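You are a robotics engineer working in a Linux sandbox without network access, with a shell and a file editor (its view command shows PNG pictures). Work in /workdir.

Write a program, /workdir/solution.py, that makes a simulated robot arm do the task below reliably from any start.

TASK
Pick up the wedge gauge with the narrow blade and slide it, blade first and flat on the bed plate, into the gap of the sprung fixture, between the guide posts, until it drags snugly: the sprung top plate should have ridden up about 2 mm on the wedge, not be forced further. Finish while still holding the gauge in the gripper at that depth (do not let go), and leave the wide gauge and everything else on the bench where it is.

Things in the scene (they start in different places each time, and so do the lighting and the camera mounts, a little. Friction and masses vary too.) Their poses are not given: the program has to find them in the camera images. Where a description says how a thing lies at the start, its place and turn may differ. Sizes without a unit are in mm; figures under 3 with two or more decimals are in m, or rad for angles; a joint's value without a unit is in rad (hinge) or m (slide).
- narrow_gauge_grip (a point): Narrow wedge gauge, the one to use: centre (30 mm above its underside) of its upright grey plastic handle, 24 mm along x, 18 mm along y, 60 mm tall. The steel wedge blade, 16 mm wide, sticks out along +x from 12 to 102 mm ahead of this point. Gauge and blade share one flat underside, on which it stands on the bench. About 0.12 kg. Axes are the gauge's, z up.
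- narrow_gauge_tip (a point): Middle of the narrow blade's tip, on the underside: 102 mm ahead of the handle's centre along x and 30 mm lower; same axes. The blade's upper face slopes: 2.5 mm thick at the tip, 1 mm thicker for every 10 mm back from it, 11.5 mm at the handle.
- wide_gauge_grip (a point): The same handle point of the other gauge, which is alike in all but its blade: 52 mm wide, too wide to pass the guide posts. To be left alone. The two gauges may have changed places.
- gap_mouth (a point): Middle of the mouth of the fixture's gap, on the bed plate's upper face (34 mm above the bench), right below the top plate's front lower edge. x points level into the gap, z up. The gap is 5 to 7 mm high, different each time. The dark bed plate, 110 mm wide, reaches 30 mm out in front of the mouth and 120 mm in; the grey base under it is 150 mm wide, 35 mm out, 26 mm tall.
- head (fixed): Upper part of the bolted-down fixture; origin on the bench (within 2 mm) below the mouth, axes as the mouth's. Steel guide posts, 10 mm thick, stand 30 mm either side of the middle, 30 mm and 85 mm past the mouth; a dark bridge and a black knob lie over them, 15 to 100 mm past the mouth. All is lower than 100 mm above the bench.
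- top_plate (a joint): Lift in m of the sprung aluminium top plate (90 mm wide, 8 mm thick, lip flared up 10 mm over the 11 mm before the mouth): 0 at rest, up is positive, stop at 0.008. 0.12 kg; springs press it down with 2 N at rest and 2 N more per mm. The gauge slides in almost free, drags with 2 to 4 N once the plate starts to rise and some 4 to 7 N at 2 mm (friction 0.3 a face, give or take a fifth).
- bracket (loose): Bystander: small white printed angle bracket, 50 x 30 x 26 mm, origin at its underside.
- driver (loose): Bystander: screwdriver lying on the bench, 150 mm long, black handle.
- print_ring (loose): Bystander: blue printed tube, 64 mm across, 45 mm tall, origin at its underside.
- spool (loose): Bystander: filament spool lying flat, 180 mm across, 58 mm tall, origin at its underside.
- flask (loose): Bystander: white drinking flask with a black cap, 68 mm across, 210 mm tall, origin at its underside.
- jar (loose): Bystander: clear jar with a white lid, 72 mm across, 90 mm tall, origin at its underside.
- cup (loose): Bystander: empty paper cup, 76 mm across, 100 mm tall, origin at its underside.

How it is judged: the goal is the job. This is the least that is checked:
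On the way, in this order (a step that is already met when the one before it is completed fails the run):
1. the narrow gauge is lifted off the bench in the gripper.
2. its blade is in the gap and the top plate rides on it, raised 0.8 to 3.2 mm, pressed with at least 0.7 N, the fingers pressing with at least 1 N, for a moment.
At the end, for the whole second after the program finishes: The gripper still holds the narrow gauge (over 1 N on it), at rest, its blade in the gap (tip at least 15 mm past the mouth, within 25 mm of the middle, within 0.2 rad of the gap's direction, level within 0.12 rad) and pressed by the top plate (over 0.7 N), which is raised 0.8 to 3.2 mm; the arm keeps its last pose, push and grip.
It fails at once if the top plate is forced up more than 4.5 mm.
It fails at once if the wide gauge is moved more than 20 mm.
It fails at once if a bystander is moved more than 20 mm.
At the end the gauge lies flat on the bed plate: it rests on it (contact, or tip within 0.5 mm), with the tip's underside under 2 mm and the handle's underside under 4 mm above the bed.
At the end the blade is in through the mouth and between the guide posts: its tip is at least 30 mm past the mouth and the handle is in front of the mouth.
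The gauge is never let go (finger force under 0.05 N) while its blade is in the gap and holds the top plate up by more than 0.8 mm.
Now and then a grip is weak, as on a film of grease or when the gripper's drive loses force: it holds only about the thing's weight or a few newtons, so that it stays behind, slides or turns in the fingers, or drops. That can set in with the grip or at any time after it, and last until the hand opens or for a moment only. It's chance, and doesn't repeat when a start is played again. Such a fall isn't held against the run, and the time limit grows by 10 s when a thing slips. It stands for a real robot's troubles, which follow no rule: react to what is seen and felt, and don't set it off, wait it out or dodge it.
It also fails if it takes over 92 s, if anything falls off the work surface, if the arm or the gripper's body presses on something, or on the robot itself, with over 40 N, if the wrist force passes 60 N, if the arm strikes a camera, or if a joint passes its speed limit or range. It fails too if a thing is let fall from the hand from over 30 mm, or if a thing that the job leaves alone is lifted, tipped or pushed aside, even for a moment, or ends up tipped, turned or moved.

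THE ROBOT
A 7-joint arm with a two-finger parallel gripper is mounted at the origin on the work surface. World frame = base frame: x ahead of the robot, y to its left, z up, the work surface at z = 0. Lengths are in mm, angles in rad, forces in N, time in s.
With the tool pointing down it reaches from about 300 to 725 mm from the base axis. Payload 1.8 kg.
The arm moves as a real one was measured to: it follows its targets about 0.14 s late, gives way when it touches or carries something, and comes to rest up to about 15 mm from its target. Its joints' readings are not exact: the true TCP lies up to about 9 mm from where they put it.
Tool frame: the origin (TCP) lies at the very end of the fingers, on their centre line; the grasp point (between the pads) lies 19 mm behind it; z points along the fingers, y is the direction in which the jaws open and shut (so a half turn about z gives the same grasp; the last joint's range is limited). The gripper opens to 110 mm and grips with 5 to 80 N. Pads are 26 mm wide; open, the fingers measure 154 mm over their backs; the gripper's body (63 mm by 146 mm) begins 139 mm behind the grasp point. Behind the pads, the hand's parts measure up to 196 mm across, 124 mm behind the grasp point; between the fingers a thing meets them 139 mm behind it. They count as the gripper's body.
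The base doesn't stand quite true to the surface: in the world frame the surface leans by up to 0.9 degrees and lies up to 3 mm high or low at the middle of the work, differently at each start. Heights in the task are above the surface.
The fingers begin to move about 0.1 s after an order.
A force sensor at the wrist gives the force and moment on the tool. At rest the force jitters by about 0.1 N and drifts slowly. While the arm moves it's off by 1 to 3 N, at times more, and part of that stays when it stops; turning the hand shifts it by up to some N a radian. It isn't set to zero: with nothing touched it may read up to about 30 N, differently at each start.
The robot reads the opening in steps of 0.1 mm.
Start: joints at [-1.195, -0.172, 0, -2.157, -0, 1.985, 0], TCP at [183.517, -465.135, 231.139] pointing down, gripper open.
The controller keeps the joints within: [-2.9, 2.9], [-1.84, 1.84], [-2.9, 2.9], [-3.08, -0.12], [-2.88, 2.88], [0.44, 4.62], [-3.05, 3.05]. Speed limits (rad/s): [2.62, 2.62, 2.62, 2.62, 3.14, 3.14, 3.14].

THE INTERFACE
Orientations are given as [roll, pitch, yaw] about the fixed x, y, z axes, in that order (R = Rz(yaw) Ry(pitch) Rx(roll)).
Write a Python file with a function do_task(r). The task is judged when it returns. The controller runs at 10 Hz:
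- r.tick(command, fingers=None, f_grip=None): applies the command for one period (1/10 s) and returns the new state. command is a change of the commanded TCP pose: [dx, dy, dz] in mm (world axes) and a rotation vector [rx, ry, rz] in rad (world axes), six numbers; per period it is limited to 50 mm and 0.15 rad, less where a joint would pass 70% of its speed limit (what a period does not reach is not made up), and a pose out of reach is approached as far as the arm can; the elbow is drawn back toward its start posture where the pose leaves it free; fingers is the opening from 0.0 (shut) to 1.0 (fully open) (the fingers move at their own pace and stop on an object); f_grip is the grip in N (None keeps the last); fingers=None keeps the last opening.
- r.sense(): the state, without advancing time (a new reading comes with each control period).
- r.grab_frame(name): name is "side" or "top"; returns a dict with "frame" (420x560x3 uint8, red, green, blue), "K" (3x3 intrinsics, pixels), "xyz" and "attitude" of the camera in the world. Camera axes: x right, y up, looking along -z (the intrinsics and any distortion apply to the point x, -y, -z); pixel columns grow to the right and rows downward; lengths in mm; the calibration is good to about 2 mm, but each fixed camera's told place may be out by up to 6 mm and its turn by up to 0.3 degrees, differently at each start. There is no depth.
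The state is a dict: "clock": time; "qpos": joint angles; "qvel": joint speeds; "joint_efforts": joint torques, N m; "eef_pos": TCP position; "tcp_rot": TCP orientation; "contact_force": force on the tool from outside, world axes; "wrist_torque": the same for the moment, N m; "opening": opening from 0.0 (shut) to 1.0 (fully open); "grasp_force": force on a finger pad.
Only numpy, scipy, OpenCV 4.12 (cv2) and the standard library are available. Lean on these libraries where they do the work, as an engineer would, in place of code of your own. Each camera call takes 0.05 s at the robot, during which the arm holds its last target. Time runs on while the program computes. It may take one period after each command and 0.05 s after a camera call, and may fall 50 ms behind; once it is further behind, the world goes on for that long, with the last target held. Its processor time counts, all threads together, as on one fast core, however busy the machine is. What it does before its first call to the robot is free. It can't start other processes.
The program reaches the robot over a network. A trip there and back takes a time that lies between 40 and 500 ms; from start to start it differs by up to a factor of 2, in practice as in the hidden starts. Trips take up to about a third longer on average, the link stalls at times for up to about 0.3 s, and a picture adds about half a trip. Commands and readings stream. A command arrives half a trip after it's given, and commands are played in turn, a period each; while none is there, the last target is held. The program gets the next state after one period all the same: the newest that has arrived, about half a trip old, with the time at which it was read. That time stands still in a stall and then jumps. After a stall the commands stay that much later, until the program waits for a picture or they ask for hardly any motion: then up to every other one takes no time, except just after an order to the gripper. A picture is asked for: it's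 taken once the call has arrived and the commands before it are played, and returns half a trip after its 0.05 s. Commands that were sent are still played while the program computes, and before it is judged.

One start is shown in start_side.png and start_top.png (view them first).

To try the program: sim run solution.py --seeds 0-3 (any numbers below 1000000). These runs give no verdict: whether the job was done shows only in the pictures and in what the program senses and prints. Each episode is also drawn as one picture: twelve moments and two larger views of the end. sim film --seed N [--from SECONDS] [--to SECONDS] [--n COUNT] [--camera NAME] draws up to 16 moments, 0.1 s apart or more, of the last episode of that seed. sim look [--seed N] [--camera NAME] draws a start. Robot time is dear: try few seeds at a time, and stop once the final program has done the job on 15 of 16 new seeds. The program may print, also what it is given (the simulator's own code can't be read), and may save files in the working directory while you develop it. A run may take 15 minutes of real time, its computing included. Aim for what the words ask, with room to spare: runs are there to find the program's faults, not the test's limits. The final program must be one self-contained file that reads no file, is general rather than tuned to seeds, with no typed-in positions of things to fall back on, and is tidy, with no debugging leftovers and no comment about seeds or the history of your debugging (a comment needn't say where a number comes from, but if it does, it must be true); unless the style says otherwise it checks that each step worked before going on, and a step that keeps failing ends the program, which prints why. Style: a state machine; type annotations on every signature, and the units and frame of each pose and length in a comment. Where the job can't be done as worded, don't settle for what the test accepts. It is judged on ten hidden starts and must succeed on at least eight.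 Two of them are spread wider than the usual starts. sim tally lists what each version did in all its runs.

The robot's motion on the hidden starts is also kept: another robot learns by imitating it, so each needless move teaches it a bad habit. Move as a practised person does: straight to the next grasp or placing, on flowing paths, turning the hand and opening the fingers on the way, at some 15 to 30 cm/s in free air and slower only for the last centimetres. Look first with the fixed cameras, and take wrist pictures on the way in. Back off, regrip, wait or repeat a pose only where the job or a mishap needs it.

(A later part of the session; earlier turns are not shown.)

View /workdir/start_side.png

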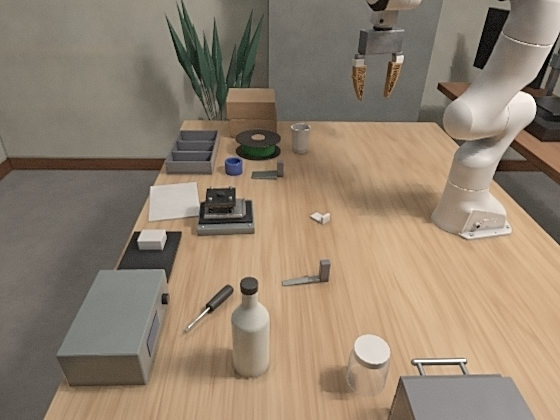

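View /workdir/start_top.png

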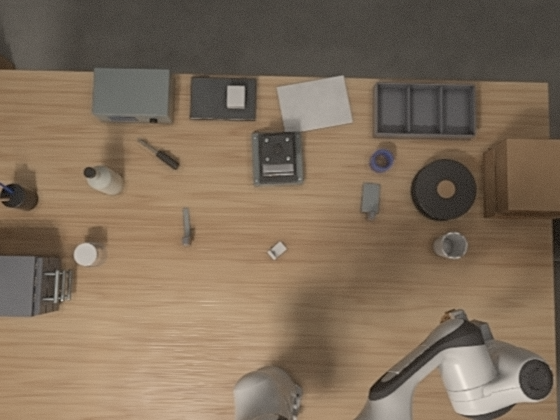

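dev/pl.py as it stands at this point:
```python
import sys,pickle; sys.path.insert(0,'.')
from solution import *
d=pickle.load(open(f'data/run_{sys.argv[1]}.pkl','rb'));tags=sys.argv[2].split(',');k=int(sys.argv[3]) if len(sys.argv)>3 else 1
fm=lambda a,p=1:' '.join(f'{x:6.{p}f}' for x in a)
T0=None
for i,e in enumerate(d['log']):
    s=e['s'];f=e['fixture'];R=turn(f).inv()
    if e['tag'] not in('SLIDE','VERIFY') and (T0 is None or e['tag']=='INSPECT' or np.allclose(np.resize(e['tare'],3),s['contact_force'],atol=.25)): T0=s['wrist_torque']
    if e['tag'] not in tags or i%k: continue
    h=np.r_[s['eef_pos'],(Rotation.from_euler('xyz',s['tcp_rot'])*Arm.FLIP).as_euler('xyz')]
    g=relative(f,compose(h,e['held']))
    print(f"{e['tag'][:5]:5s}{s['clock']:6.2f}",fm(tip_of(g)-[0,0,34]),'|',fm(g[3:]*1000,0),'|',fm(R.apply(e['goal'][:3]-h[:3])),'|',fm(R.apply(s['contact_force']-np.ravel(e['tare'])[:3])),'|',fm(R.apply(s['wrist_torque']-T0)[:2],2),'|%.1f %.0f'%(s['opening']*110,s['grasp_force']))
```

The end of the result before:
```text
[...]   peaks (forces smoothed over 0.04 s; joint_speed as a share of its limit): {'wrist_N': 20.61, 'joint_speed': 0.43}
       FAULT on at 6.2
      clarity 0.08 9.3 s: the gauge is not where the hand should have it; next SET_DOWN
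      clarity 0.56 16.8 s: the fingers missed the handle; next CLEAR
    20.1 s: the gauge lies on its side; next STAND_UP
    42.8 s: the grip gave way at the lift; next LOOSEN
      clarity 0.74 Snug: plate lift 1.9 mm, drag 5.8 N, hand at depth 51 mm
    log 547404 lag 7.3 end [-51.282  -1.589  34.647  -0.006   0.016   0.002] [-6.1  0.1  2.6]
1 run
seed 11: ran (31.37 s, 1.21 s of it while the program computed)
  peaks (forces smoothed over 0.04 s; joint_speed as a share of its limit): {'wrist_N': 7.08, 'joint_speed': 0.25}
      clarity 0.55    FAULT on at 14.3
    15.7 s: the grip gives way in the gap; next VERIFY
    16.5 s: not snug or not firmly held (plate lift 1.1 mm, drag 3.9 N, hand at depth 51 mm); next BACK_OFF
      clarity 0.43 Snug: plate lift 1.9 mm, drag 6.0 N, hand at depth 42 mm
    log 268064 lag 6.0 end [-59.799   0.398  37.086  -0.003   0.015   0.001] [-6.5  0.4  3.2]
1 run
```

```bash
cd /workdir && python dev/pl.py 547404 GRIP,CARRY,INSPECT,SET_DOWN,REGRIP | cut -c1-170 | head -110; python dev/pl.py 268064 GRIP,CARRY,SLIDE,VERIFY,BACK_OFF | tail -100
```

```bash
cd /workdir && sim film --seed 17 --from 6 --to 17 --n 16 --camera side
```

```text
GRIP   5.27 -112.8 -309.0    8.7 |     19      1   -131 |   -0.1   -4.9  -20.8 |    5.8    1.4   -2.7 |   0.02   0.08 |60.0 0
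GRIP   5.33 -112.9 -309.7    3.4 |     19      2   -132 |    0.0   -4.2  -15.5 |    5.9    1.8   -2.5 |   0.01   0.08 |60.0 0
GRIP   5.42 -112.7 -310.5   -2.4 |     19      1   -132 |   -0.2   -3.4   -9.7 |    5.8    1.6   -1.8 |   0.00   0.08 |60.0 0
GRIP   5.62 -111.9 -310.7   -7.4 |     18     -0   -132 |   -1.0   -3.3   -4.6 |    5.9    1.1   -2.0 |   0.03   0.07 |60.0 0
GRIP   5.64 -111.8 -310.6   -7.8 |     18     -0   -132 |   -1.1   -3.3   -4.2 |    5.7    1.2   -2.2 |   0.03   0.07 |60.0 0
GRIP   5.67 -111.8 -310.5   -8.3 |     17     -0   -132 |   -1.1   -3.4   -3.6 |    5.6    1.2   -2.3 |   0.03   0.07 |60.0 0
GRIP   5.78 -111.7 -310.4   -9.5 |     17     -0   -132 |   -1.1   -3.5   -2.5 |    5.5    1.4   -2.2 |   0.04   0.08 |60.0 0
GRIP   5.89 -111.9 -310.5  -10.1 |     16      0   -131 |   -1.0   -3.3   -1.9 |    6.0    1.5   -2.0 |   0.02   0.07 |58.4 0
GRIP   5.99 -112.0 -310.8  -10.2 |     16      1   -131 |   -0.9   -3.1   -1.9 |    5.8    1.4   -1.9 |   0.03   0.08 |27.8 0
GRIP   6.15 -112.0 -311.1  -10.2 |     14      1   -131 |   -0.9   -2.7   -1.8 |    4.9    1.9    0.8 |   0.21   0.25 |15.6 69
CARRY  6.32 -112.5 -310.7  -34.1 |     13      0   -130 |   -0.8   -2.7   -1.8 |    4.2    2.6    4.2 |   0.41   0.43 |15.6 69
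CARRY  6.42 -112.5 -310.6  -34.1 |     13      1   -130 |   -0.8   -2.4    1.9 |    4.3    2.6    4.4 |   0.45   0.42 |15.6 69
CARRY  6.52 -112.5 -310.6  -34.1 |     12      1   -130 |   -0.6   -1.8   10.7 |    4.3    2.5    4.2 |   0.47   0.41 |15.6 69
CARRY  6.62 -112.5 -310.6  -34.1 |     12      1   -130 |   -0.3   -0.4   25.0 |    4.5    2.9    4.4 |   0.49   0.38 |15.6 69
CARRY  6.72 -112.5 -310.6  -34.2 |     11      1   -129 |   -0.4    4.5   44.0 |    4.3    2.7    4.1 |   0.51   0.36 |15.6 69
CARRY  6.81 -112.5 -310.6  -34.2 |     11      2   -129 |   -1.8   24.0   58.6 |    4.2    2.8    4.2 |   0.54   0.35 |15.6 69
CARRY  6.91 -112.5 -310.9  -34.2 |     10      2   -129 |   -3.1   51.2   63.8 |    5.9    2.2    0.4 |   0.40  -0.04 |17.6 5
CARRY  7.01 -112.5 -310.8  -34.3 |     10      2   -129 |   -2.8   78.6   65.7 |    5.9    1.4   -1.8 |   0.08   0.04 |18.5 0
CARRY  7.11 -112.5 -311.2  -33.6 |      9      2   -129 |   -0.6  106.4   65.6 |    5.4    1.7   -3.3 |   0.10   0.04 |18.6 0
CARRY  7.15 -112.7 -311.3  -32.4 |      9      3   -129 |    3.4  133.8   64.2 |    4.9    2.0   -3.6 |   0.12   0.04 |18.6 0
CARRY  7.24 -113.3 -310.9  -25.8 |     10      8   -128 |    9.5  160.6   56.7 |    5.0    1.5   -2.8 |   0.06   0.07 |18.6 0
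CARRY  7.34 -113.1 -308.1  -11.7 |      9     11   -123 |   16.1  185.1   41.4 |    6.1    0.6   -2.5 |  -0.21   0.06 |18.6 0
CARRY  7.41 -111.8 -302.0    0.1 |      9     11   -115 |   22.9  206.1   28.5 |    5.6    0.3   -1.7 |  -0.25   0.14 |18.6 0
CARRY  7.51 -107.1 -283.4   16.7 |      7      7    -98 |   27.4  214.9   10.9 |    6.1    0.7   -1.3 |  -0.20   0.06 |18.6 0
CARRY  7.72 -100.4 -218.2   29.4 |      4      4    -63 |   29.5  174.2   -3.3 |    4.0    0.7   -2.6 |   0.10   0.04 |18.6 0
CARRY  7.75 -100.4 -207.0   29.1 |      4      6    -57 |   36.7  179.1   -5.3 |    4.4    0.8   -2.1 |   0.11   0.06 |18.6 0
CARRY  7.85 -100.2 -175.0   27.3 |      5     13    -44 |   42.3  158.8   -6.2 |    7.5    1.3   -4.7 |   0.13   0.09 |18.6 0
CARRY  8.01  -95.4 -129.7   25.0 |      3     17    -26 |   41.2  120.8   -5.9 |    5.7   -0.6   -2.7 |   0.10   0.10 |18.6 0
CARRY  8.11  -89.3 -102.8   24.3 |      0     17    -16 |   38.4   98.4   -6.7 |    6.7    1.4   -2.9 |   0.10   0.05 |18.6 0
CARRY  8.21  -82.7  -76.5   24.8 |     -3     13     -7 |   34.7   74.9   -8.3 |    5.4    0.9   -1.1 |   0.13   0.03 |18.6 0
CARRY  8.32  -77.0  -50.0   25.5 |     -6      8      1 |   31.0   49.8   -9.7 |    5.4    2.1   -2.0 |   0.21   0.04 |18.6 0
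CARRY  8.42  -72.9  -29.8   26.0 |     -7      3      6 |   27.8   30.3  -10.3 |    5.2    0.8   -5.4 |   0.25   0.09 |18.6 0
SET_D  9.53  -51.4    2.9   15.3 |     12      4      9 |    6.3   -1.7    0.3 |    5.6    1.0   -2.1 |   0.06   0.07 |18.6 0
SET_D  9.62  -51.4    2.9   15.3 |     12      4      9 |    3.5   -2.9    0.7 |    5.4    1.3   -2.0 |   0.05   0.06 |18.6 0
SET_D  9.72  -51.4    2.9   15.3 |     12      4      9 |   -1.4   -9.1    1.4 |    5.3    1.0   -1.8 |   0.06   0.07 |18.6 0
SET_D  9.78  -51.4    2.9   15.3 |     12      4      9 |   -6.8  -20.8    1.9 |    5.7    1.1   -1.9 |   0.05   0.07 |18.6 0
SET_D  9.84  -51.4    2.9   15.3 |     12      4      9 |  -12.5  -37.8    2.3 |    5.5    1.2   -1.8 |   0.06   0.07 |18.6 0
SET_D  9.94  -51.4    2.9   15.3 |     12      4      9 |  -18.3  -59.8    2.4 |    5.3    1.0   -1.9 |   0.05   0.07 |18.6 0
SET_D 10.12  -51.4    1.7   15.3 |     12      4      7 |  -24.2  -84.6    2.3 |    5.1    1.8   -2.0 |   0.12   0.06 |18.6 0
SET_D 10.22  -51.4   -2.6   15.3 |     12      4     -1 |  -29.4 -107.0    2.1 |    6.1    2.1   -0.9 |   0.16   0.05 |18.6 0
SET_D 10.32  -52.7  -12.3   14.3 |     13      6    -14 |  -33.0 -124.7    2.3 |    4.9    2.3   -2.2 |   0.19   0.02 |18.6 0
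SET_D 10.35  -53.6  -16.7   13.6 |     13      7    -18 |  -36.7 -146.8    2.1 |    4.8    1.9   -0.5 |   0.19   0.02 |18.6 0
SET_D 10.39  -55.1  -22.9   12.7 |     13      9    -22 |  -39.7 -167.1    1.8 |    4.6    1.4   -1.3 |   0.19   0.02 |18.6 0
SET_D 10.49  -59.6  -41.0   10.5 |     13     13    -31 |  -39.5 -176.0    2.0 |    5.3    0.8   -3.2 |  -0.03   0.07 |18.6 0
SET_D 10.68  -67.7  -75.1    9.4 |     14     16    -47 |  -35.7 -169.6    0.5 |    4.9    2.8   -3.0 |   0.19   0.01 |18.6 0
SET_D 10.82  -73.8 -105.7   10.1 |     15     14    -61 |  -33.5 -164.9   -3.7 |    4.6    2.8   -1.6 |   0.09   0.04 |18.6 0
SET_D 10.92  -78.8 -130.0   10.6 |     14     12    -73 |  -31.6 -160.8   -9.7 |    5.5    1.5   -0.6 |   0.09   0.01 |18.6 0
SET_D 10.92  -78.8 -130.0   10.6 |     14     12    -73 |  -33.5 -172.7  -18.8 |    5.5    1.5   -0.6 |   0.09   0.01 |18.6 0
SET_D 11.00  -84.0 -151.6   11.0 |     14     10    -82 |  -28.9 -155.9  -28.4 |    6.5    3.1   -2.2 |   0.06   0.03 |18.6 0
SET_D 11.10  -91.5 -178.4   11.8 |     13      6    -95 |  -21.5 -131.2  -34.9 |    6.9    2.8   -2.4 |   0.04   0.04 |18.6 0
SET_D 11.32 -106.9 -235.2   14.6 |     10     -3   -122 |   -6.3  -77.3  -41.5 |    5.6    0.6   -2.0 |   0.05   0.11 |18.6 0
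SET_D 11.42 -111.7 -260.7   13.8 |      8     -6   -133 |   -1.5  -53.1  -43.8 |    5.9   -0.8   -1.8 |  -0.00   0.11 |18.6 0
SET_D 11.53 -115.8 -284.9    9.2 |      4     -7   -142 |    2.4  -29.9  -41.4 |    4.4    0.8   -1.1 |  -0.06   0.12 |18.6 0
SET_D 11.62 -118.2 -301.1    1.4 |     -0     -5   -148 |    4.7  -14.4  -34.7 |    0.8    1.0   15.1 |   0.78   0.99 |18.6 10
SET_D 11.70 -117.2 -309.0    2.1 |     -3     -8   -152 |    3.7   -6.9  -36.9 |    1.0    0.5   13.3 |   0.07   1.55 |18.6 7
SET_D 11.80 -116.4 -314.3    2.8 |     -6    -12   -154 |    2.9   -1.9  -39.4 |    1.8    0.7   12.2 |  -0.18   1.45 |18.6 7
SET_D 11.90 -116.5 -316.7    2.1 |     -7    -14   -156 |    3.0    0.2  -39.9 |   -0.4    0.7   16.9 |  -0.46   2.21 |18.6 9
SET_D 12.00 -116.6 -319.0    2.2 |     -8    -17   -158 |    3.2    2.3  -40.3 |    0.1   -0.6   16.1 |  -0.67   1.88 |18.6 9
REGRI 12.08 -115.0 -321.5    3.8 |    -11    -21   -159 |    2.1    4.5  -39.7 |    2.0   -2.2   16.1 |  -1.07   1.67 |18.6 9
REGRI 12.18 -112.9 -324.4    2.6 |    -16    -28   -159 |    0.1    7.3  -37.8 |    4.9   -2.0    3.8 |  -0.73   0.26 |18.6 2
REGRI 12.31 -114.8 -318.0  -13.9 |     -9    -10   -151 |    1.8    1.9  -23.1 |    6.7    2.1   -2.6 |   0.12   0.11 |18.6 0
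REGRI 12.41 -115.6 -312.4  -29.2 |     -5      3   -144 |    2.5   -2.8   -9.1 |    5.6    0.4   -3.6 |   0.13   0.04 |18.6 0
REGRI 12.50 -116.3 -309.8  -38.7 |     -3     10   -140 |    3.0   -5.0   -0.3 |    4.7    0.9   -0.6 |   0.05   0.23 |18.6 1
REGRI 12.60 -115.5 -310.5  -39.6 |     -4      8   -140 |    2.3   -4.3    0.7 |    3.0    2.0    4.1 |   0.39   0.66 |18.6 3
REGRI 12.72 -114.6 -311.7  -38.5 |     -5      6   -141 |    1.5   -3.2   -0.1 |    5.0    2.3    0.4 |   0.41   0.25 |19.2 1
REGRI 12.80 -114.3 -311.2  -38.4 |     -4      6   -140 |    1.1   -3.6   -0.2 |    5.9    2.1    0.6 |   0.30  -0.02 |38.3 1
REGRI 12.87 -113.8 -310.5  -38.4 |     -4      6   -139 |    0.7   -4.2   -0.2 |    6.2    2.2   -0.2 |   0.29  -0.03 |54.5 1
REGRI 12.97 -113.5 -309.8  -38.4 |     -4      6   -138 |    0.4   -4.8    2.8 |    5.7    2.2   -0.3 |   0.30   0.03 |59.4 1
REGRI 13.07 -113.4 -309.7  -38.4 |     -3      5   -138 |    0.3   -4.9   10.7 |    5.6    2.0    0.0 |   0.29   0.05 |59.9 1
REGRI 13.17 -113.4 -309.7  -38.4 |     -3      5   -138 |    0.3   -4.9   23.6 |    5.7    1.9    0.3 |   0.30   0.01 |59.9 1
REGRI 13.23 -113.4 -309.7  -38.4 |     -3      5   -138 |    0.3   -4.9   38.3 |    5.8    1.7    0.1 |   0.29   0.01 |59.9 1
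REGRI 13.33 -113.4 -309.7  -38.4 |     -2      5   -139 |    0.3   -4.9   48.2 |    5.8    1.8   -0.0 |   0.27   0.02 |60.0 1
REGRI 13.54 -113.3 -309.8  -38.3 |     -2      4   -139 |    0.2   -4.9   54.1 |    5.3    1.7    0.2 |   0.31   0.11 |60.0 1
REGRI 13.59 -113.0 -310.0  -38.1 |     -2      4   -139 |   -0.1   -4.7   58.5 |    5.0    1.8   -0.4 |   0.28   0.17 |60.0 1
REGRI 13.69 -112.1 -311.0  -36.9 |     -2      3   -140 |   -0.9   -3.7   60.7 |    5.7    1.0   -2.2 |   0.08   0.06 |60.0 0
REGRI 13.78 -111.6 -311.9  -33.3 |     -1      4   -141 |   -1.5   -2.9   59.1 |    5.2    1.5   -3.6 |   0.08   0.07 |60.0 0
REGRI 13.88 -110.8 -312.5  -24.1 |      2      6   -142 |   -2.4   -2.3   50.6 |    4.8    1.1   -4.2 |   0.08   0.07 |60.0 0
GRIP  15.99 -102.1 -307.4  -14.5 |      4      1   -129 |    0.1   -4.3  -19.6 |    6.6    2.0   -2.8 |   0.05   0.05 |60.0 0
GRIP  16.06 -102.3 -307.4  -21.7 |      5      4   -129 |    0.3   -4.3  -12.7 |    5.3    1.0   -3.2 |   0.06   0.07 |60.0 0
GRIP  16.16 -102.7 -307.4  -29.2 |      6      7   -129 |    0.5   -4.2   -5.4 |    5.3    0.7   -2.3 |   0.05   0.07 |60.0 0
GRIP  16.29 -102.6 -307.5  -33.7 |      6      8   -129 |    0.5   -4.1   -1.0 |    5.4    0.9   -2.4 |   0.05   0.07 |60.0 0
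GRIP  16.38 -102.4 -307.6  -34.5 |      5      7   -129 |    0.3   -4.0   -0.3 |    5.9    1.3   -2.1 |   0.05   0.07 |60.0 0
GRIP  16.48 -102.2 -307.7  -34.4 |      5      7   -129 |    0.1   -3.9   -0.3 |    5.9    1.5   -2.0 |   0.04   0.06 |60.0 0
GRIP  16.57 -102.1 -307.7  -34.3 |      5      6   -129 |   -0.0   -3.9   -0.3 |    6.0    1.5   -1.9 |   0.05   0.06 |55.2 0
GRIP  16.67 -102.1 -307.7  -34.3 |      5      6   -129 |   -0.0   -3.9   -0.3 |    5.6    1.4   -1.8 |   0.05   0.06 |21.4 0
GRIP  16.78 -102.0 -307.7  -34.3 |      5      6   -129 |   -0.1   -3.9   -0.3 |    5.8    1.3   -1.9 |   0.05   0.07 |1.8 0
GRIP  41.49 -110.2 -289.6  -15.8 |     -9     14   -176 |    2.4   -0.5  -19.6 |    5.4    2.3   -3.1 |   0.07   0.06 |60.0 0
GRIP  41.59 -110.2 -289.8  -25.4 |    -10     16   -177 |    2.3   -0.4  -10.2 |    6.3    0.9   -2.9 |   0.08   0.04 |60.0 0
GRIP  41.72 -109.3 -289.8  -30.6 |    -10     16   -178 |    1.4   -0.4   -5.0 |    5.2    2.2   -2.2 |   0.09   0.03 |60.0 0
GRIP  41.81 -108.8 -290.0  -32.0 |    -10     14   -178 |    0.9   -0.3   -3.5 |    5.6    1.6   -1.6 |   0.07   0.03 |60.0 0
GRIP  41.91 -108.5 -290.1  -32.7 |    -10     13   -178 |    0.7   -0.2   -2.6 |    5.6    1.3   -2.5 |   0.08   0.03 |60.0 0
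GRIP  42.01 -108.5 -290.2  -33.2 |    -10     12   -178 |    0.7   -0.2   -2.0 |    5.8    1.3   -2.2 |   0.08   0.04 |60.0 0
GRIP  42.11 -108.5 -290.1  -33.4 |     -9     12   -179 |    0.7   -0.3   -1.9 |    5.8    1.7   -2.1 |   0.07   0.04 |55.2 0
GRIP  42.17 -108.4 -290.0  -33.3 |     -9     12   -179 |    0.6   -0.3   -1.9 |    5.8    1.6   -1.8 |   0.07   0.04 |37.2 0
GRIP  42.22 -108.4 -290.0  -33.4 |     -9     12   -179 |    0.5   -0.4   -1.8 |    4.7   -0.1   -0.1 |  -0.67   0.39 |18.0 1
GRIP  42.32 -108.3 -290.0  -33.3 |     -8     11   -179 |    0.5   -0.4   -1.8 |    5.3    1.7   -0.3 |   0.13   0.20 |15.6 70
CARRY 42.53 -107.4 -290.3  -34.0 |     -7     -1   -180 |    0.4   -0.3   -1.8 |    5.4    1.3   -0.6 |   0.01   0.17 |16.9 16
CARRY 42.60 -107.4 -290.3  -34.0 |     -6     -1   -180 |    0.3   -0.3    1.9 |    5.2    1.3   -0.5 |   0.02   0.18 |16.9 16
CARRY 42.70 -107.4 -290.3  -34.0 |     -6     -1   -180 |    0.4   -0.3    0.3 |    5.1    1.5   -0.5 |  -0.01   0.22 |16.9 16
CARRY 42.78 -107.4 -290.4  -34.0 |     -6     -1   -181 |    0.4   -0.3   -1.2 |    5.2    1.1   -0.3 |  -0.01   0.22 |16.9 16
GRIP  43.66 -106.6 -289.1  -34.1 |     -2     -3   -180 |   -0.4   -1.5   -1.5 |    5.9    1.3   -1.6 |   0.09   0.05 |33.5 0
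GRIP  43.78 -106.2 -288.4  -34.1 |     -1     -3   -179 |   -0.7   -2.1   -1.5 |    5.6    1.7   -1.9 |   0.07   0.06 |33.9 0
GRIP  43.86 -106.2 -288.2  -34.1 |     -1     -3   -179 |   -0.8   -2.2   -1.4 |    5.8    1.2   -1.9 |   0.07   0.05 |33.9 0
GRIP  43.92 -106.1 -288.2  -34.1 |     -1     -3   -179 |   -0.8   -2.2   -1.4 |    5.7    1.5   -1.7 |   0.06   0.06 |33.9 0
GRIP  44.02 -106.2 -288.2  -34.1 |     -0     -3   -180 |   -0.8   -2.2   -1.4 |    5.6    1.4   -1.8 |   0.07   0.06 |33.9 0
GRIP  44.09 -106.2 -288.3  -34.1 |     -0     -3   -180 |   -0.8   -2.2   -1.4 |    5.6    1.2   -1.7 |   0.06   0.05 |33.9 0
GRIP  44.19 -106.2 -288.2  -34.1 |      0     -3   -180 |   -0.8   -2.2   -1.4 |    5.8    1.0   -1.9 |   0.05   0.05 |33.9 0
GRIP  44.42 -106.1 -288.2  -34.2 |      1     -4   -180 |   -0.8   -2.3   -1.3 |    5.5    1.1   -1.4 |   0.02   0.16 |14.5 70
CARRY 44.52 -107.1 -288.0  -34.0 |      1     -0   -180 |   -0.8   -2.3   -1.3 |    5.6    1.1   -1.1 |   0.06   0.13 |14.5 70
CARRY 44.62 -107.1 -288.0  -34.0 |      1     -0   -181 |   -0.7   -2.1    2.4 |    5.5    1.3   -0.9 |   0.06   0.13 |14.5 70
VERIF 15.99   45.9   -2.1   -2.7 |     -8     11      1 |   15.6    2.9    2.6 |   -2.6   -0.0    1.0 |   0.03   0.96 |17.9 70
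VERIF 16.09   47.5   -2.1   -2.6 |     -7     10      1 |   14.0    2.9    2.7 |   -2.7    0.4    0.9 |   0.02   0.89 |17.9 70
VERIF 16.20   49.0   -2.1   -2.6 |     -7     10      1 |   12.5    2.9    2.7 |   -2.3    0.0    1.2 |   0.01   0.82 |17.8 70
VERIF 16.27   49.8   -2.1   -2.5 |     -7      9      1 |   11.7    3.0    2.7 |   -2.1   -0.2    1.1 |   0.01   0.79 |17.8 70
VERIF 16.36   50.4   -2.1   -2.5 |     -7      9      1 |   11.2    3.0    2.7 |   -1.9    0.3    1.0 |  -0.00   0.76 |17.8 70
VERIF 16.50   50.8   -2.1   -2.5 |     -7      8      1 |   10.8    3.0    2.7 |   -2.0   -0.2    1.0 |  -0.01   0.74 |17.8 70
BACK_ 16.60   50.9   -2.1   -2.4 |     -7      8      1 |   10.7    3.0    2.7 |   -2.1   -0.1    1.0 |  -0.02   0.74 |17.8 70
BACK_ 16.71   50.9   -2.1   -2.4 |     -7      8      1 |    7.7    3.3    2.6 |   -2.2    0.2    1.1 |  -0.02   0.74 |17.8 70
BACK_ 16.77   50.9   -2.1   -2.4 |     -7      8      1 |    4.7    3.6    2.5 |   -2.3   -0.1    0.9 |  -0.01   0.75 |17.8 70
BACK_ 16.87   50.9   -2.1   -2.4 |     -7      8      1 |    1.7    3.8    2.4 |   -2.4   -0.1    1.1 |  -0.00   0.76 |17.8 70
BACK_ 16.99   50.9   -2.1   -2.4 |     -7      8      1 |   -1.3    4.0    2.3 |   -2.1   -0.0    1.1 |  -0.02   0.75 |17.8 70
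BACK_ 17.10   50.8   -1.9   -2.4 |     -7      8      1 |   -4.2    4.0    2.3 |   -1.5   -0.6    0.8 |  -0.13   0.53 |17.8 70
BACK_ 17.20   50.7   -1.6   -2.4 |     -7      8      2 |   -7.1    3.9    2.3 |   -0.6   -0.9    0.3 |  -0.18   0.21 |17.8 70
BACK_ 17.29   50.6   -1.3   -2.4 |     -8      8      2 |  -10.0    3.8    2.3 |   -0.1   -1.0    0.7 |  -0.23   0.06 |17.8 70
BACK_ 17.38   50.5   -0.8   -2.3 |     -7      8      3 |  -12.9    3.4    2.2 |   -0.1   -0.9    0.2 |  -0.25  -0.01 |17.8 70
BACK_ 17.41   50.5   -0.6   -2.3 |     -7      8      4 |  -15.9    3.4    2.1 |    0.2   -0.8    0.9 |  -0.26  -0.03 |17.8 70
BACK_ 17.55   50.3    0.9   -2.4 |     -7      6      6 |  -18.6    2.2    2.3 |    0.8   -1.1    2.8 |  -0.43  -0.03 |17.9 70
BACK_ 17.71   49.9    2.0   -2.5 |     -6      4      8 |  -19.2    1.3    2.5 |    1.5   -1.8    3.3 |  -0.60  -0.28 |17.9 70
BACK_ 17.79   49.8    2.4   -2.3 |     -5      2      8 |  -20.0    0.9    2.9 |    2.5   -1.5    3.4 |  -0.56  -0.53 |17.9 70
BACK_ 17.90   49.4    2.9   -2.0 |     -3     -3     10 |  -20.5    0.3    3.5 |    2.7   -1.7    3.5 |  -0.47  -0.77 |17.9 70
BACK_ 18.00   48.3    3.6   -1.8 |     -1     -6     11 |  -20.4   -0.3    4.0 |    2.8   -1.5    2.4 |  -0.40  -0.80 |17.9 70
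BACK_ 18.09   46.8    4.2   -1.7 |     -0     -7     13 |  -19.8   -0.9    4.3 |    2.4   -1.1    2.4 |  -0.30  -0.75 |17.9 70
BACK_ 18.18   45.2    4.6   -1.7 |     -0     -8     15 |  -19.2   -1.5    4.3 |    2.9   -0.9    2.3 |  -0.23  -0.72 |17.9 70
BACK_ 18.30   43.3    4.9   -1.7 |     -0     -8     17 |  -18.3   -1.9    4.3 |    2.3   -0.6    1.6 |  -0.15  -0.67 |17.9 70
BACK_ 18.39   42.0    5.0   -1.8 |     -1     -7     18 |  -18.0   -2.1    4.2 |    2.5   -0.1    1.6 |  -0.08  -0.63 |17.9 70
BACK_ 18.49   40.7    5.0   -1.9 |     -1     -6     19 |  -17.8   -2.2    4.1 |    2.1    0.2    1.4 |  -0.03  -0.59 |17.9 70
BACK_ 18.54   40.2    4.9   -2.0 |     -1     -6     19 |  -18.2   -2.4    4.2 |    2.3   -0.2    2.1 |  -0.02  -0.58 |17.9 70
BACK_ 18.71   38.4    4.7   -2.3 |     -2     -5     20 |  -17.5   -2.3    4.6 |    2.1    0.2    1.2 |   0.00  -0.57 |17.9 70
BACK_ 18.79   37.7    4.5   -2.4 |     -2     -4     21 |  -17.8   -2.3    5.0 |    2.1    0.5    1.6 |   0.02  -0.56 |17.9 70
BACK_ 18.87   37.0    4.2   -2.6 |     -3     -4     21 |  -18.1   -2.2    5.3 |    2.4    0.2    1.9 |   0.02  -0.56 |17.9 70
BACK_ 18.96   36.2    3.8   -2.8 |     -3     -3     21 |  -18.4   -1.9    5.5 |    1.7    0.3    1.6 |   0.02  -0.54 |17.8 70
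BACK_ 19.11   34.8    3.0   -3.0 |     -4     -2     20 |  -17.9   -1.4    5.8 |    1.3   -0.1    1.6 |   0.04  -0.53 |17.8 70
BACK_ 19.20   33.8    2.6   -3.1 |     -4     -1     19 |  -17.9   -1.2    5.8 |    1.6    0.3    1.7 |   0.06  -0.48 |17.8 70
BACK_ 19.30   32.6    2.2   -3.2 |     -5     -1     18 |  -17.8   -0.9    6.0 |    2.0    0.8    1.5 |   0.08  -0.43 |17.8 70
BACK_ 19.36   31.7    2.0   -3.3 |     -5     -0     17 |  -17.9   -0.8    6.2 |    1.2    0.1    1.1 |   0.07  -0.31 |17.8 70
BACK_ 19.41   30.8    1.8   -3.6 |     -5      0     16 |  -18.0   -0.7    6.6 |    0.8    0.4    0.9 |   0.07  -0.33 |17.8 70
BACK_ 19.57   28.0    1.2   -4.3 |     -6      3     14 |  -16.3   -0.2    7.3 |    0.4    0.2    0.8 |   0.07  -0.22 |17.8 70
BACK_ 19.67   26.5    0.9   -4.7 |     -6      4     13 |  -15.8   -0.1    7.8 |    0.9    0.2    0.9 |   0.07  -0.19 |17.8 70
BACK_ 19.77   24.8    0.5   -5.1 |     -6      6     11 |  -15.1    0.2    8.5 |    1.2    0.1    0.3 |   0.06  -0.13 |17.8 70
GRIP  23.68    0.7   -0.9    6.9 |      5    -82     11 |    2.5    0.9   -7.7 |   -0.3    0.2    1.1 |  -0.02   0.22 |60.0 0
GRIP  23.75    1.3   -0.4    4.7 |      5    -83     11 |    2.0    0.5   -5.4 |    0.4    0.7    1.0 |  -0.01   0.20 |60.0 0
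GRIP  23.80    1.6   -0.2    3.4 |      5    -83     11 |    1.7    0.3   -4.1 |   -0.4    0.4    1.1 |  -0.01   0.20 |60.0 0
GRIP  23.89    1.8   -0.0    1.5 |      5    -83     11 |    1.5    0.1   -2.2 |   -0.0    0.2    1.5 |  -0.01   0.21 |60.0 0
GRIP  24.07    1.8    0.1   -0.0 |      5    -82     12 |    1.5    0.0   -0.7 |    0.1    0.1    1.0 |  -0.01   0.20 |59.5 0
GRIP  24.17    1.9    0.1    0.0 |      5    -83     12 |    1.4    0.0   -0.7 |   -0.0    0.1    1.1 |  -0.01   0.22 |34.2 0
GRIP  24.23    1.9    0.1    0.0 |      5    -83     12 |    1.4    0.0   -0.7 |   -0.1   -0.2    1.4 |  -0.11   0.24 |15.6 70
CARRY 24.37    4.6    0.1    3.5 |      5    -99     11 |    1.4    0.0   -0.7 |   -0.3    0.3    1.3 |  -0.04   0.26 |15.6 70
CARRY 24.42    4.6    0.1    3.5 |      5    -99     11 |    1.6    0.0   -0.3 |    0.0    0.2    1.2 |  -0.04   0.26 |15.6 70
CARRY 24.48    4.6    0.1    3.5 |      5    -99     11 |    1.9    0.0    0.8 |   -0.2    0.0    1.1 |  -0.03   0.26 |15.6 70
CARRY 24.66    4.6    0.1    3.5 |      5    -99     11 |    2.5    0.1    2.5 |   -0.2   -0.2    1.4 |  -0.04   0.27 |15.6 70
CARRY 24.76    4.6    0.1    3.5 |      5    -99     11 |    2.9    0.1    3.9 |   -0.1   -0.0    1.1 |  -0.04   0.26 |15.6 70
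CARRY 24.87    4.7   -0.0    3.4 |      5    -99     11 |    3.2    0.2    4.7 |   -0.7    0.2    1.4 |   0.12   0.40 |15.6 70
CARRY 24.97    4.4   -0.8    3.3 |      3    -96     10 |    3.6    0.9    5.1 |   -0.5    0.3    0.8 |   0.16   0.15 |15.6 70
CARRY 25.07    3.2   -3.9    3.0 |     -4    -83      5 |    4.8    3.3    4.5 |   -0.1    0.5   -0.5 |   0.02   0.22 |15.6 70
CARRY 25.15    2.7   -5.9    2.6 |     -9    -68      1 |    5.2    4.8    3.7 |    0.3   -0.4   -0.2 |  -0.01   0.20 |15.6 70
SLIDE 25.23    3.1   -6.7    2.4 |    -11    -57     -1 |    4.6    5.2    2.8 |    0.3   -0.1    0.5 |   0.01   0.14 |15.6 70
SLIDE 25.34    4.1   -6.6    1.8 |    -12    -45     -2 |    5.8    5.9    1.6 |   -0.2   -0.7    0.6 |  -0.00   0.12 |15.6 70
SLIDE 25.48    5.1   -6.0    1.6 |    -12    -36     -2 |    7.0    6.1    0.7 |   -0.2   -0.3    0.5 |  -0.00   0.07 |15.6 70
SLIDE 25.57    5.6   -5.6    1.5 |    -13    -31     -2 |    8.8    6.4    0.3 |   -0.0    0.1    1.1 |   0.00   0.07 |15.6 70
SLIDE 25.65    5.8   -5.4    1.4 |    -13    -29     -2 |   10.9    6.7    0.1 |   -0.4   -0.1    1.3 |  -0.03   0.07 |15.6 70
SLIDE 25.73    6.3   -5.0    1.4 |    -12    -27     -2 |   12.9    6.7   -0.0 |   -0.3    0.4    1.3 |  -0.01   0.08 |15.6 70
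SLIDE 25.86    8.1   -3.9    1.3 |    -10    -24     -2 |   13.4    5.9   -0.2 |   -0.4    0.1    1.1 |  -0.00   0.05 |15.6 70
SLIDE 25.96   10.3   -2.9    1.3 |     -9    -21     -2 |   12.5    5.2   -0.4 |   -0.8    0.1    1.5 |  -0.01   0.03 |15.6 70
SLIDE 26.05   12.6   -2.0    1.3 |     -7    -19     -1 |   11.6    4.5   -0.7 |   -0.5   -0.3    1.5 |  -0.00   0.02 |15.6 70
SLIDE 26.16   15.4   -1.0    1.3 |     -6    -17     -1 |   10.2    3.7   -0.9 |   -0.3    0.1    2.0 |  -0.01   0.00 |15.6 70
SLIDE 26.26   17.8   -0.3    1.3 |     -5    -15     -0 |    9.1    3.0   -1.2 |   -0.3   -0.5    1.9 |  -0.01  -0.01 |15.6 70
SLIDE 26.36   19.9    0.3    1.3 |     -4    -13     -0 |    8.4    2.5   -1.2 |   -0.1   -0.2    2.0 |  -0.01  -0.02 |15.6 70
SLIDE 26.47   21.6    0.9    1.3 |     -4    -11      0 |    8.0    1.9   -1.3 |   -1.0   -0.1    3.1 |  -0.03   0.10 |15.6 70
SLIDE 26.56   21.9    1.0    1.2 |     -4     -8     -0 |    9.0    1.6   -1.5 |   -1.8   -0.4    3.6 |  -0.13   0.29 |15.6 70
SLIDE 26.66   22.0    1.0    1.2 |     -5     -5     -0 |   10.3    1.5   -1.5 |   -1.9   -0.4    3.3 |  -0.10   0.39 |15.6 70
SLIDE 26.76   21.9    1.0    1.2 |     -5     -2     -0 |   11.7    1.3   -1.4 |   -2.4   -0.2    3.7 |  -0.12   0.53 |15.6 70
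SLIDE 26.83   22.0    1.0    1.2 |     -5      1     -0 |   13.0    1.2   -1.4 |   -2.8   -0.4    3.7 |  -0.12   0.62 |15.6 70
SLIDE 26.97   22.2    1.1    1.3 |     -5      4      0 |   14.0    1.1   -1.5 |   -3.0   -0.1    3.3 |  -0.09   0.66 |15.6 70
SLIDE 27.07   23.0    1.3    1.2 |     -5      6      1 |   14.6    0.9   -1.4 |   -3.1   -0.4    3.7 |  -0.07   0.72 |15.6 70
SLIDE 27.14   23.7    1.5    1.3 |     -5      7      1 |   15.3    0.7   -1.4 |   -3.2   -0.4    4.0 |  -0.05   0.76 |15.6 70
SLIDE 27.24   24.6    1.6    1.3 |     -5      8      1 |   15.7    0.5   -1.4 |   -3.3   -0.3    3.6 |  -0.03   0.82 |15.6 70
SLIDE 27.37   25.7    1.7    1.3 |     -4     10      1 |   16.0    0.3   -1.2 |   -3.6   -0.2    3.5 |  -0.01   0.89 |15.6 70
SLIDE 27.46   26.5    1.8    1.3 |     -4     11      2 |   16.6    0.1   -1.1 |   -4.0    0.2    3.7 |   0.00   0.93 |15.6 70
SLIDE 27.57   27.5    1.8    1.3 |     -4     11      2 |   17.0   -0.1   -1.0 |   -4.3   -0.3    3.3 |   0.02   1.00 |15.6 70
SLIDE 27.62   27.9    1.8    1.3 |     -4     12      2 |   18.0   -0.2   -0.7 |   -3.6   -0.6    3.6 |   0.03   1.02 |15.6 70
SLIDE 27.73   28.8    1.8    1.4 |     -4     12      2 |   18.5   -0.3   -0.6 |   -4.6   -0.3    3.7 |   0.05   1.07 |15.6 70
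SLIDE 27.88   30.0    1.8    1.4 |     -3     13      2 |   18.6   -0.4   -0.5 |   -4.6    0.6    3.7 |   0.07   1.14 |15.6 70
SLIDE 27.98   30.9    1.7    1.4 |     -3     13      2 |   19.2   -0.5   -0.3 |   -5.2    0.4    3.5 |   0.08   1.19 |15.6 70
SLIDE 28.02   31.3    1.7    1.4 |     -3     14      2 |   20.1   -0.5   -0.1 |   -5.3    0.5    3.3 |   0.09   1.21 |15.6 70
SLIDE 28.09   31.9    1.7    1.4 |     -3     14      2 |   20.9   -0.6    0.1 |   -5.0    0.3    3.8 |   0.09   1.25 |15.6 70
SLIDE 28.27   33.5    1.5    1.5 |     -3     14      2 |   20.8   -0.6    0.2 |   -5.5    0.3    3.6 |   0.11   1.32 |15.6 70
SLIDE 28.36   34.3    1.4    1.5 |     -3     15      2 |   21.3   -0.6    0.5 |   -5.5    0.3    3.4 |   0.12   1.37 |15.6 70
SLIDE 28.43   34.9    1.4    1.5 |     -3     15      2 |   22.1   -0.6    0.7 |   -5.5    0.4    3.1 |   0.12   1.40 |15.6 70
SLIDE 28.52   35.7    1.3    1.5 |     -3     15      2 |   22.6   -0.6    0.8 |   -5.8    0.7    3.4 |   0.13   1.43 |15.6 70
SLIDE 28.65   36.9    1.1    1.5 |     -3     15      2 |   22.5   -0.6    0.9 |   -6.0    0.5    3.0 |   0.12   1.49 |15.6 70
SLIDE 28.77   38.0    1.0    1.5 |     -3     15      2 |   22.3   -0.5    1.1 |   -6.1    0.5    3.3 |   0.14   1.54 |15.6 70
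SLIDE 28.85   38.7    0.9    1.5 |     -3     15      2 |   22.2   -0.5    1.2 |   -6.1    0.1    3.0 |   0.15   1.58 |15.6 70
VERIF 28.94   39.6    0.8    1.5 |     -3     15      2 |   21.9   -0.5    1.4 |   -5.8    0.4    2.9 |   0.14   1.60 |15.6 70
VERIF 29.02   40.3    0.7    1.5 |     -3     15      1 |   21.2   -0.4    1.4 |   -6.2    0.3    3.1 |   0.14   1.63 |15.6 70
VERIF 29.16   41.2    0.6    1.6 |     -3     15      1 |   20.3   -0.3    1.4 |   -6.6    0.6    2.6 |   0.14   1.66 |15.6 70
VERIF 29.26   41.8    0.6    1.6 |     -3     15      1 |   19.7   -0.3    1.4 |   -6.0    0.5    3.0 |   0.15   1.68 |15.6 70
VERIF 29.36   42.1    0.5    1.6 |     -3     15      1 |   19.4   -0.2    1.4 |   -6.5    0.4    2.9 |   0.17   1.70 |15.6 70
VERIF 29.46   42.2    0.5    1.6 |     -3     15      1 |   19.3   -0.2    1.4 |   -6.9    0.3    3.1 |   0.16   1.73 |15.6 70
VERIF 29.57   42.2    0.5    1.6 |     -3     15      1 |   19.3   -0.2    1.4 |   -6.6    0.3    2.9 |   0.17   1.72 |15.6 70
VERIF 29.67   42.2    0.5    1.6 |     -3     15      1 |   19.3   -0.2    1.4 |   -6.5    0.4    3.2 |   0.18   1.72 |15.6 70
```

```text
picture: /workdir/pics/part_4_17.png
```

View /workdir/pics/part_4_17.png

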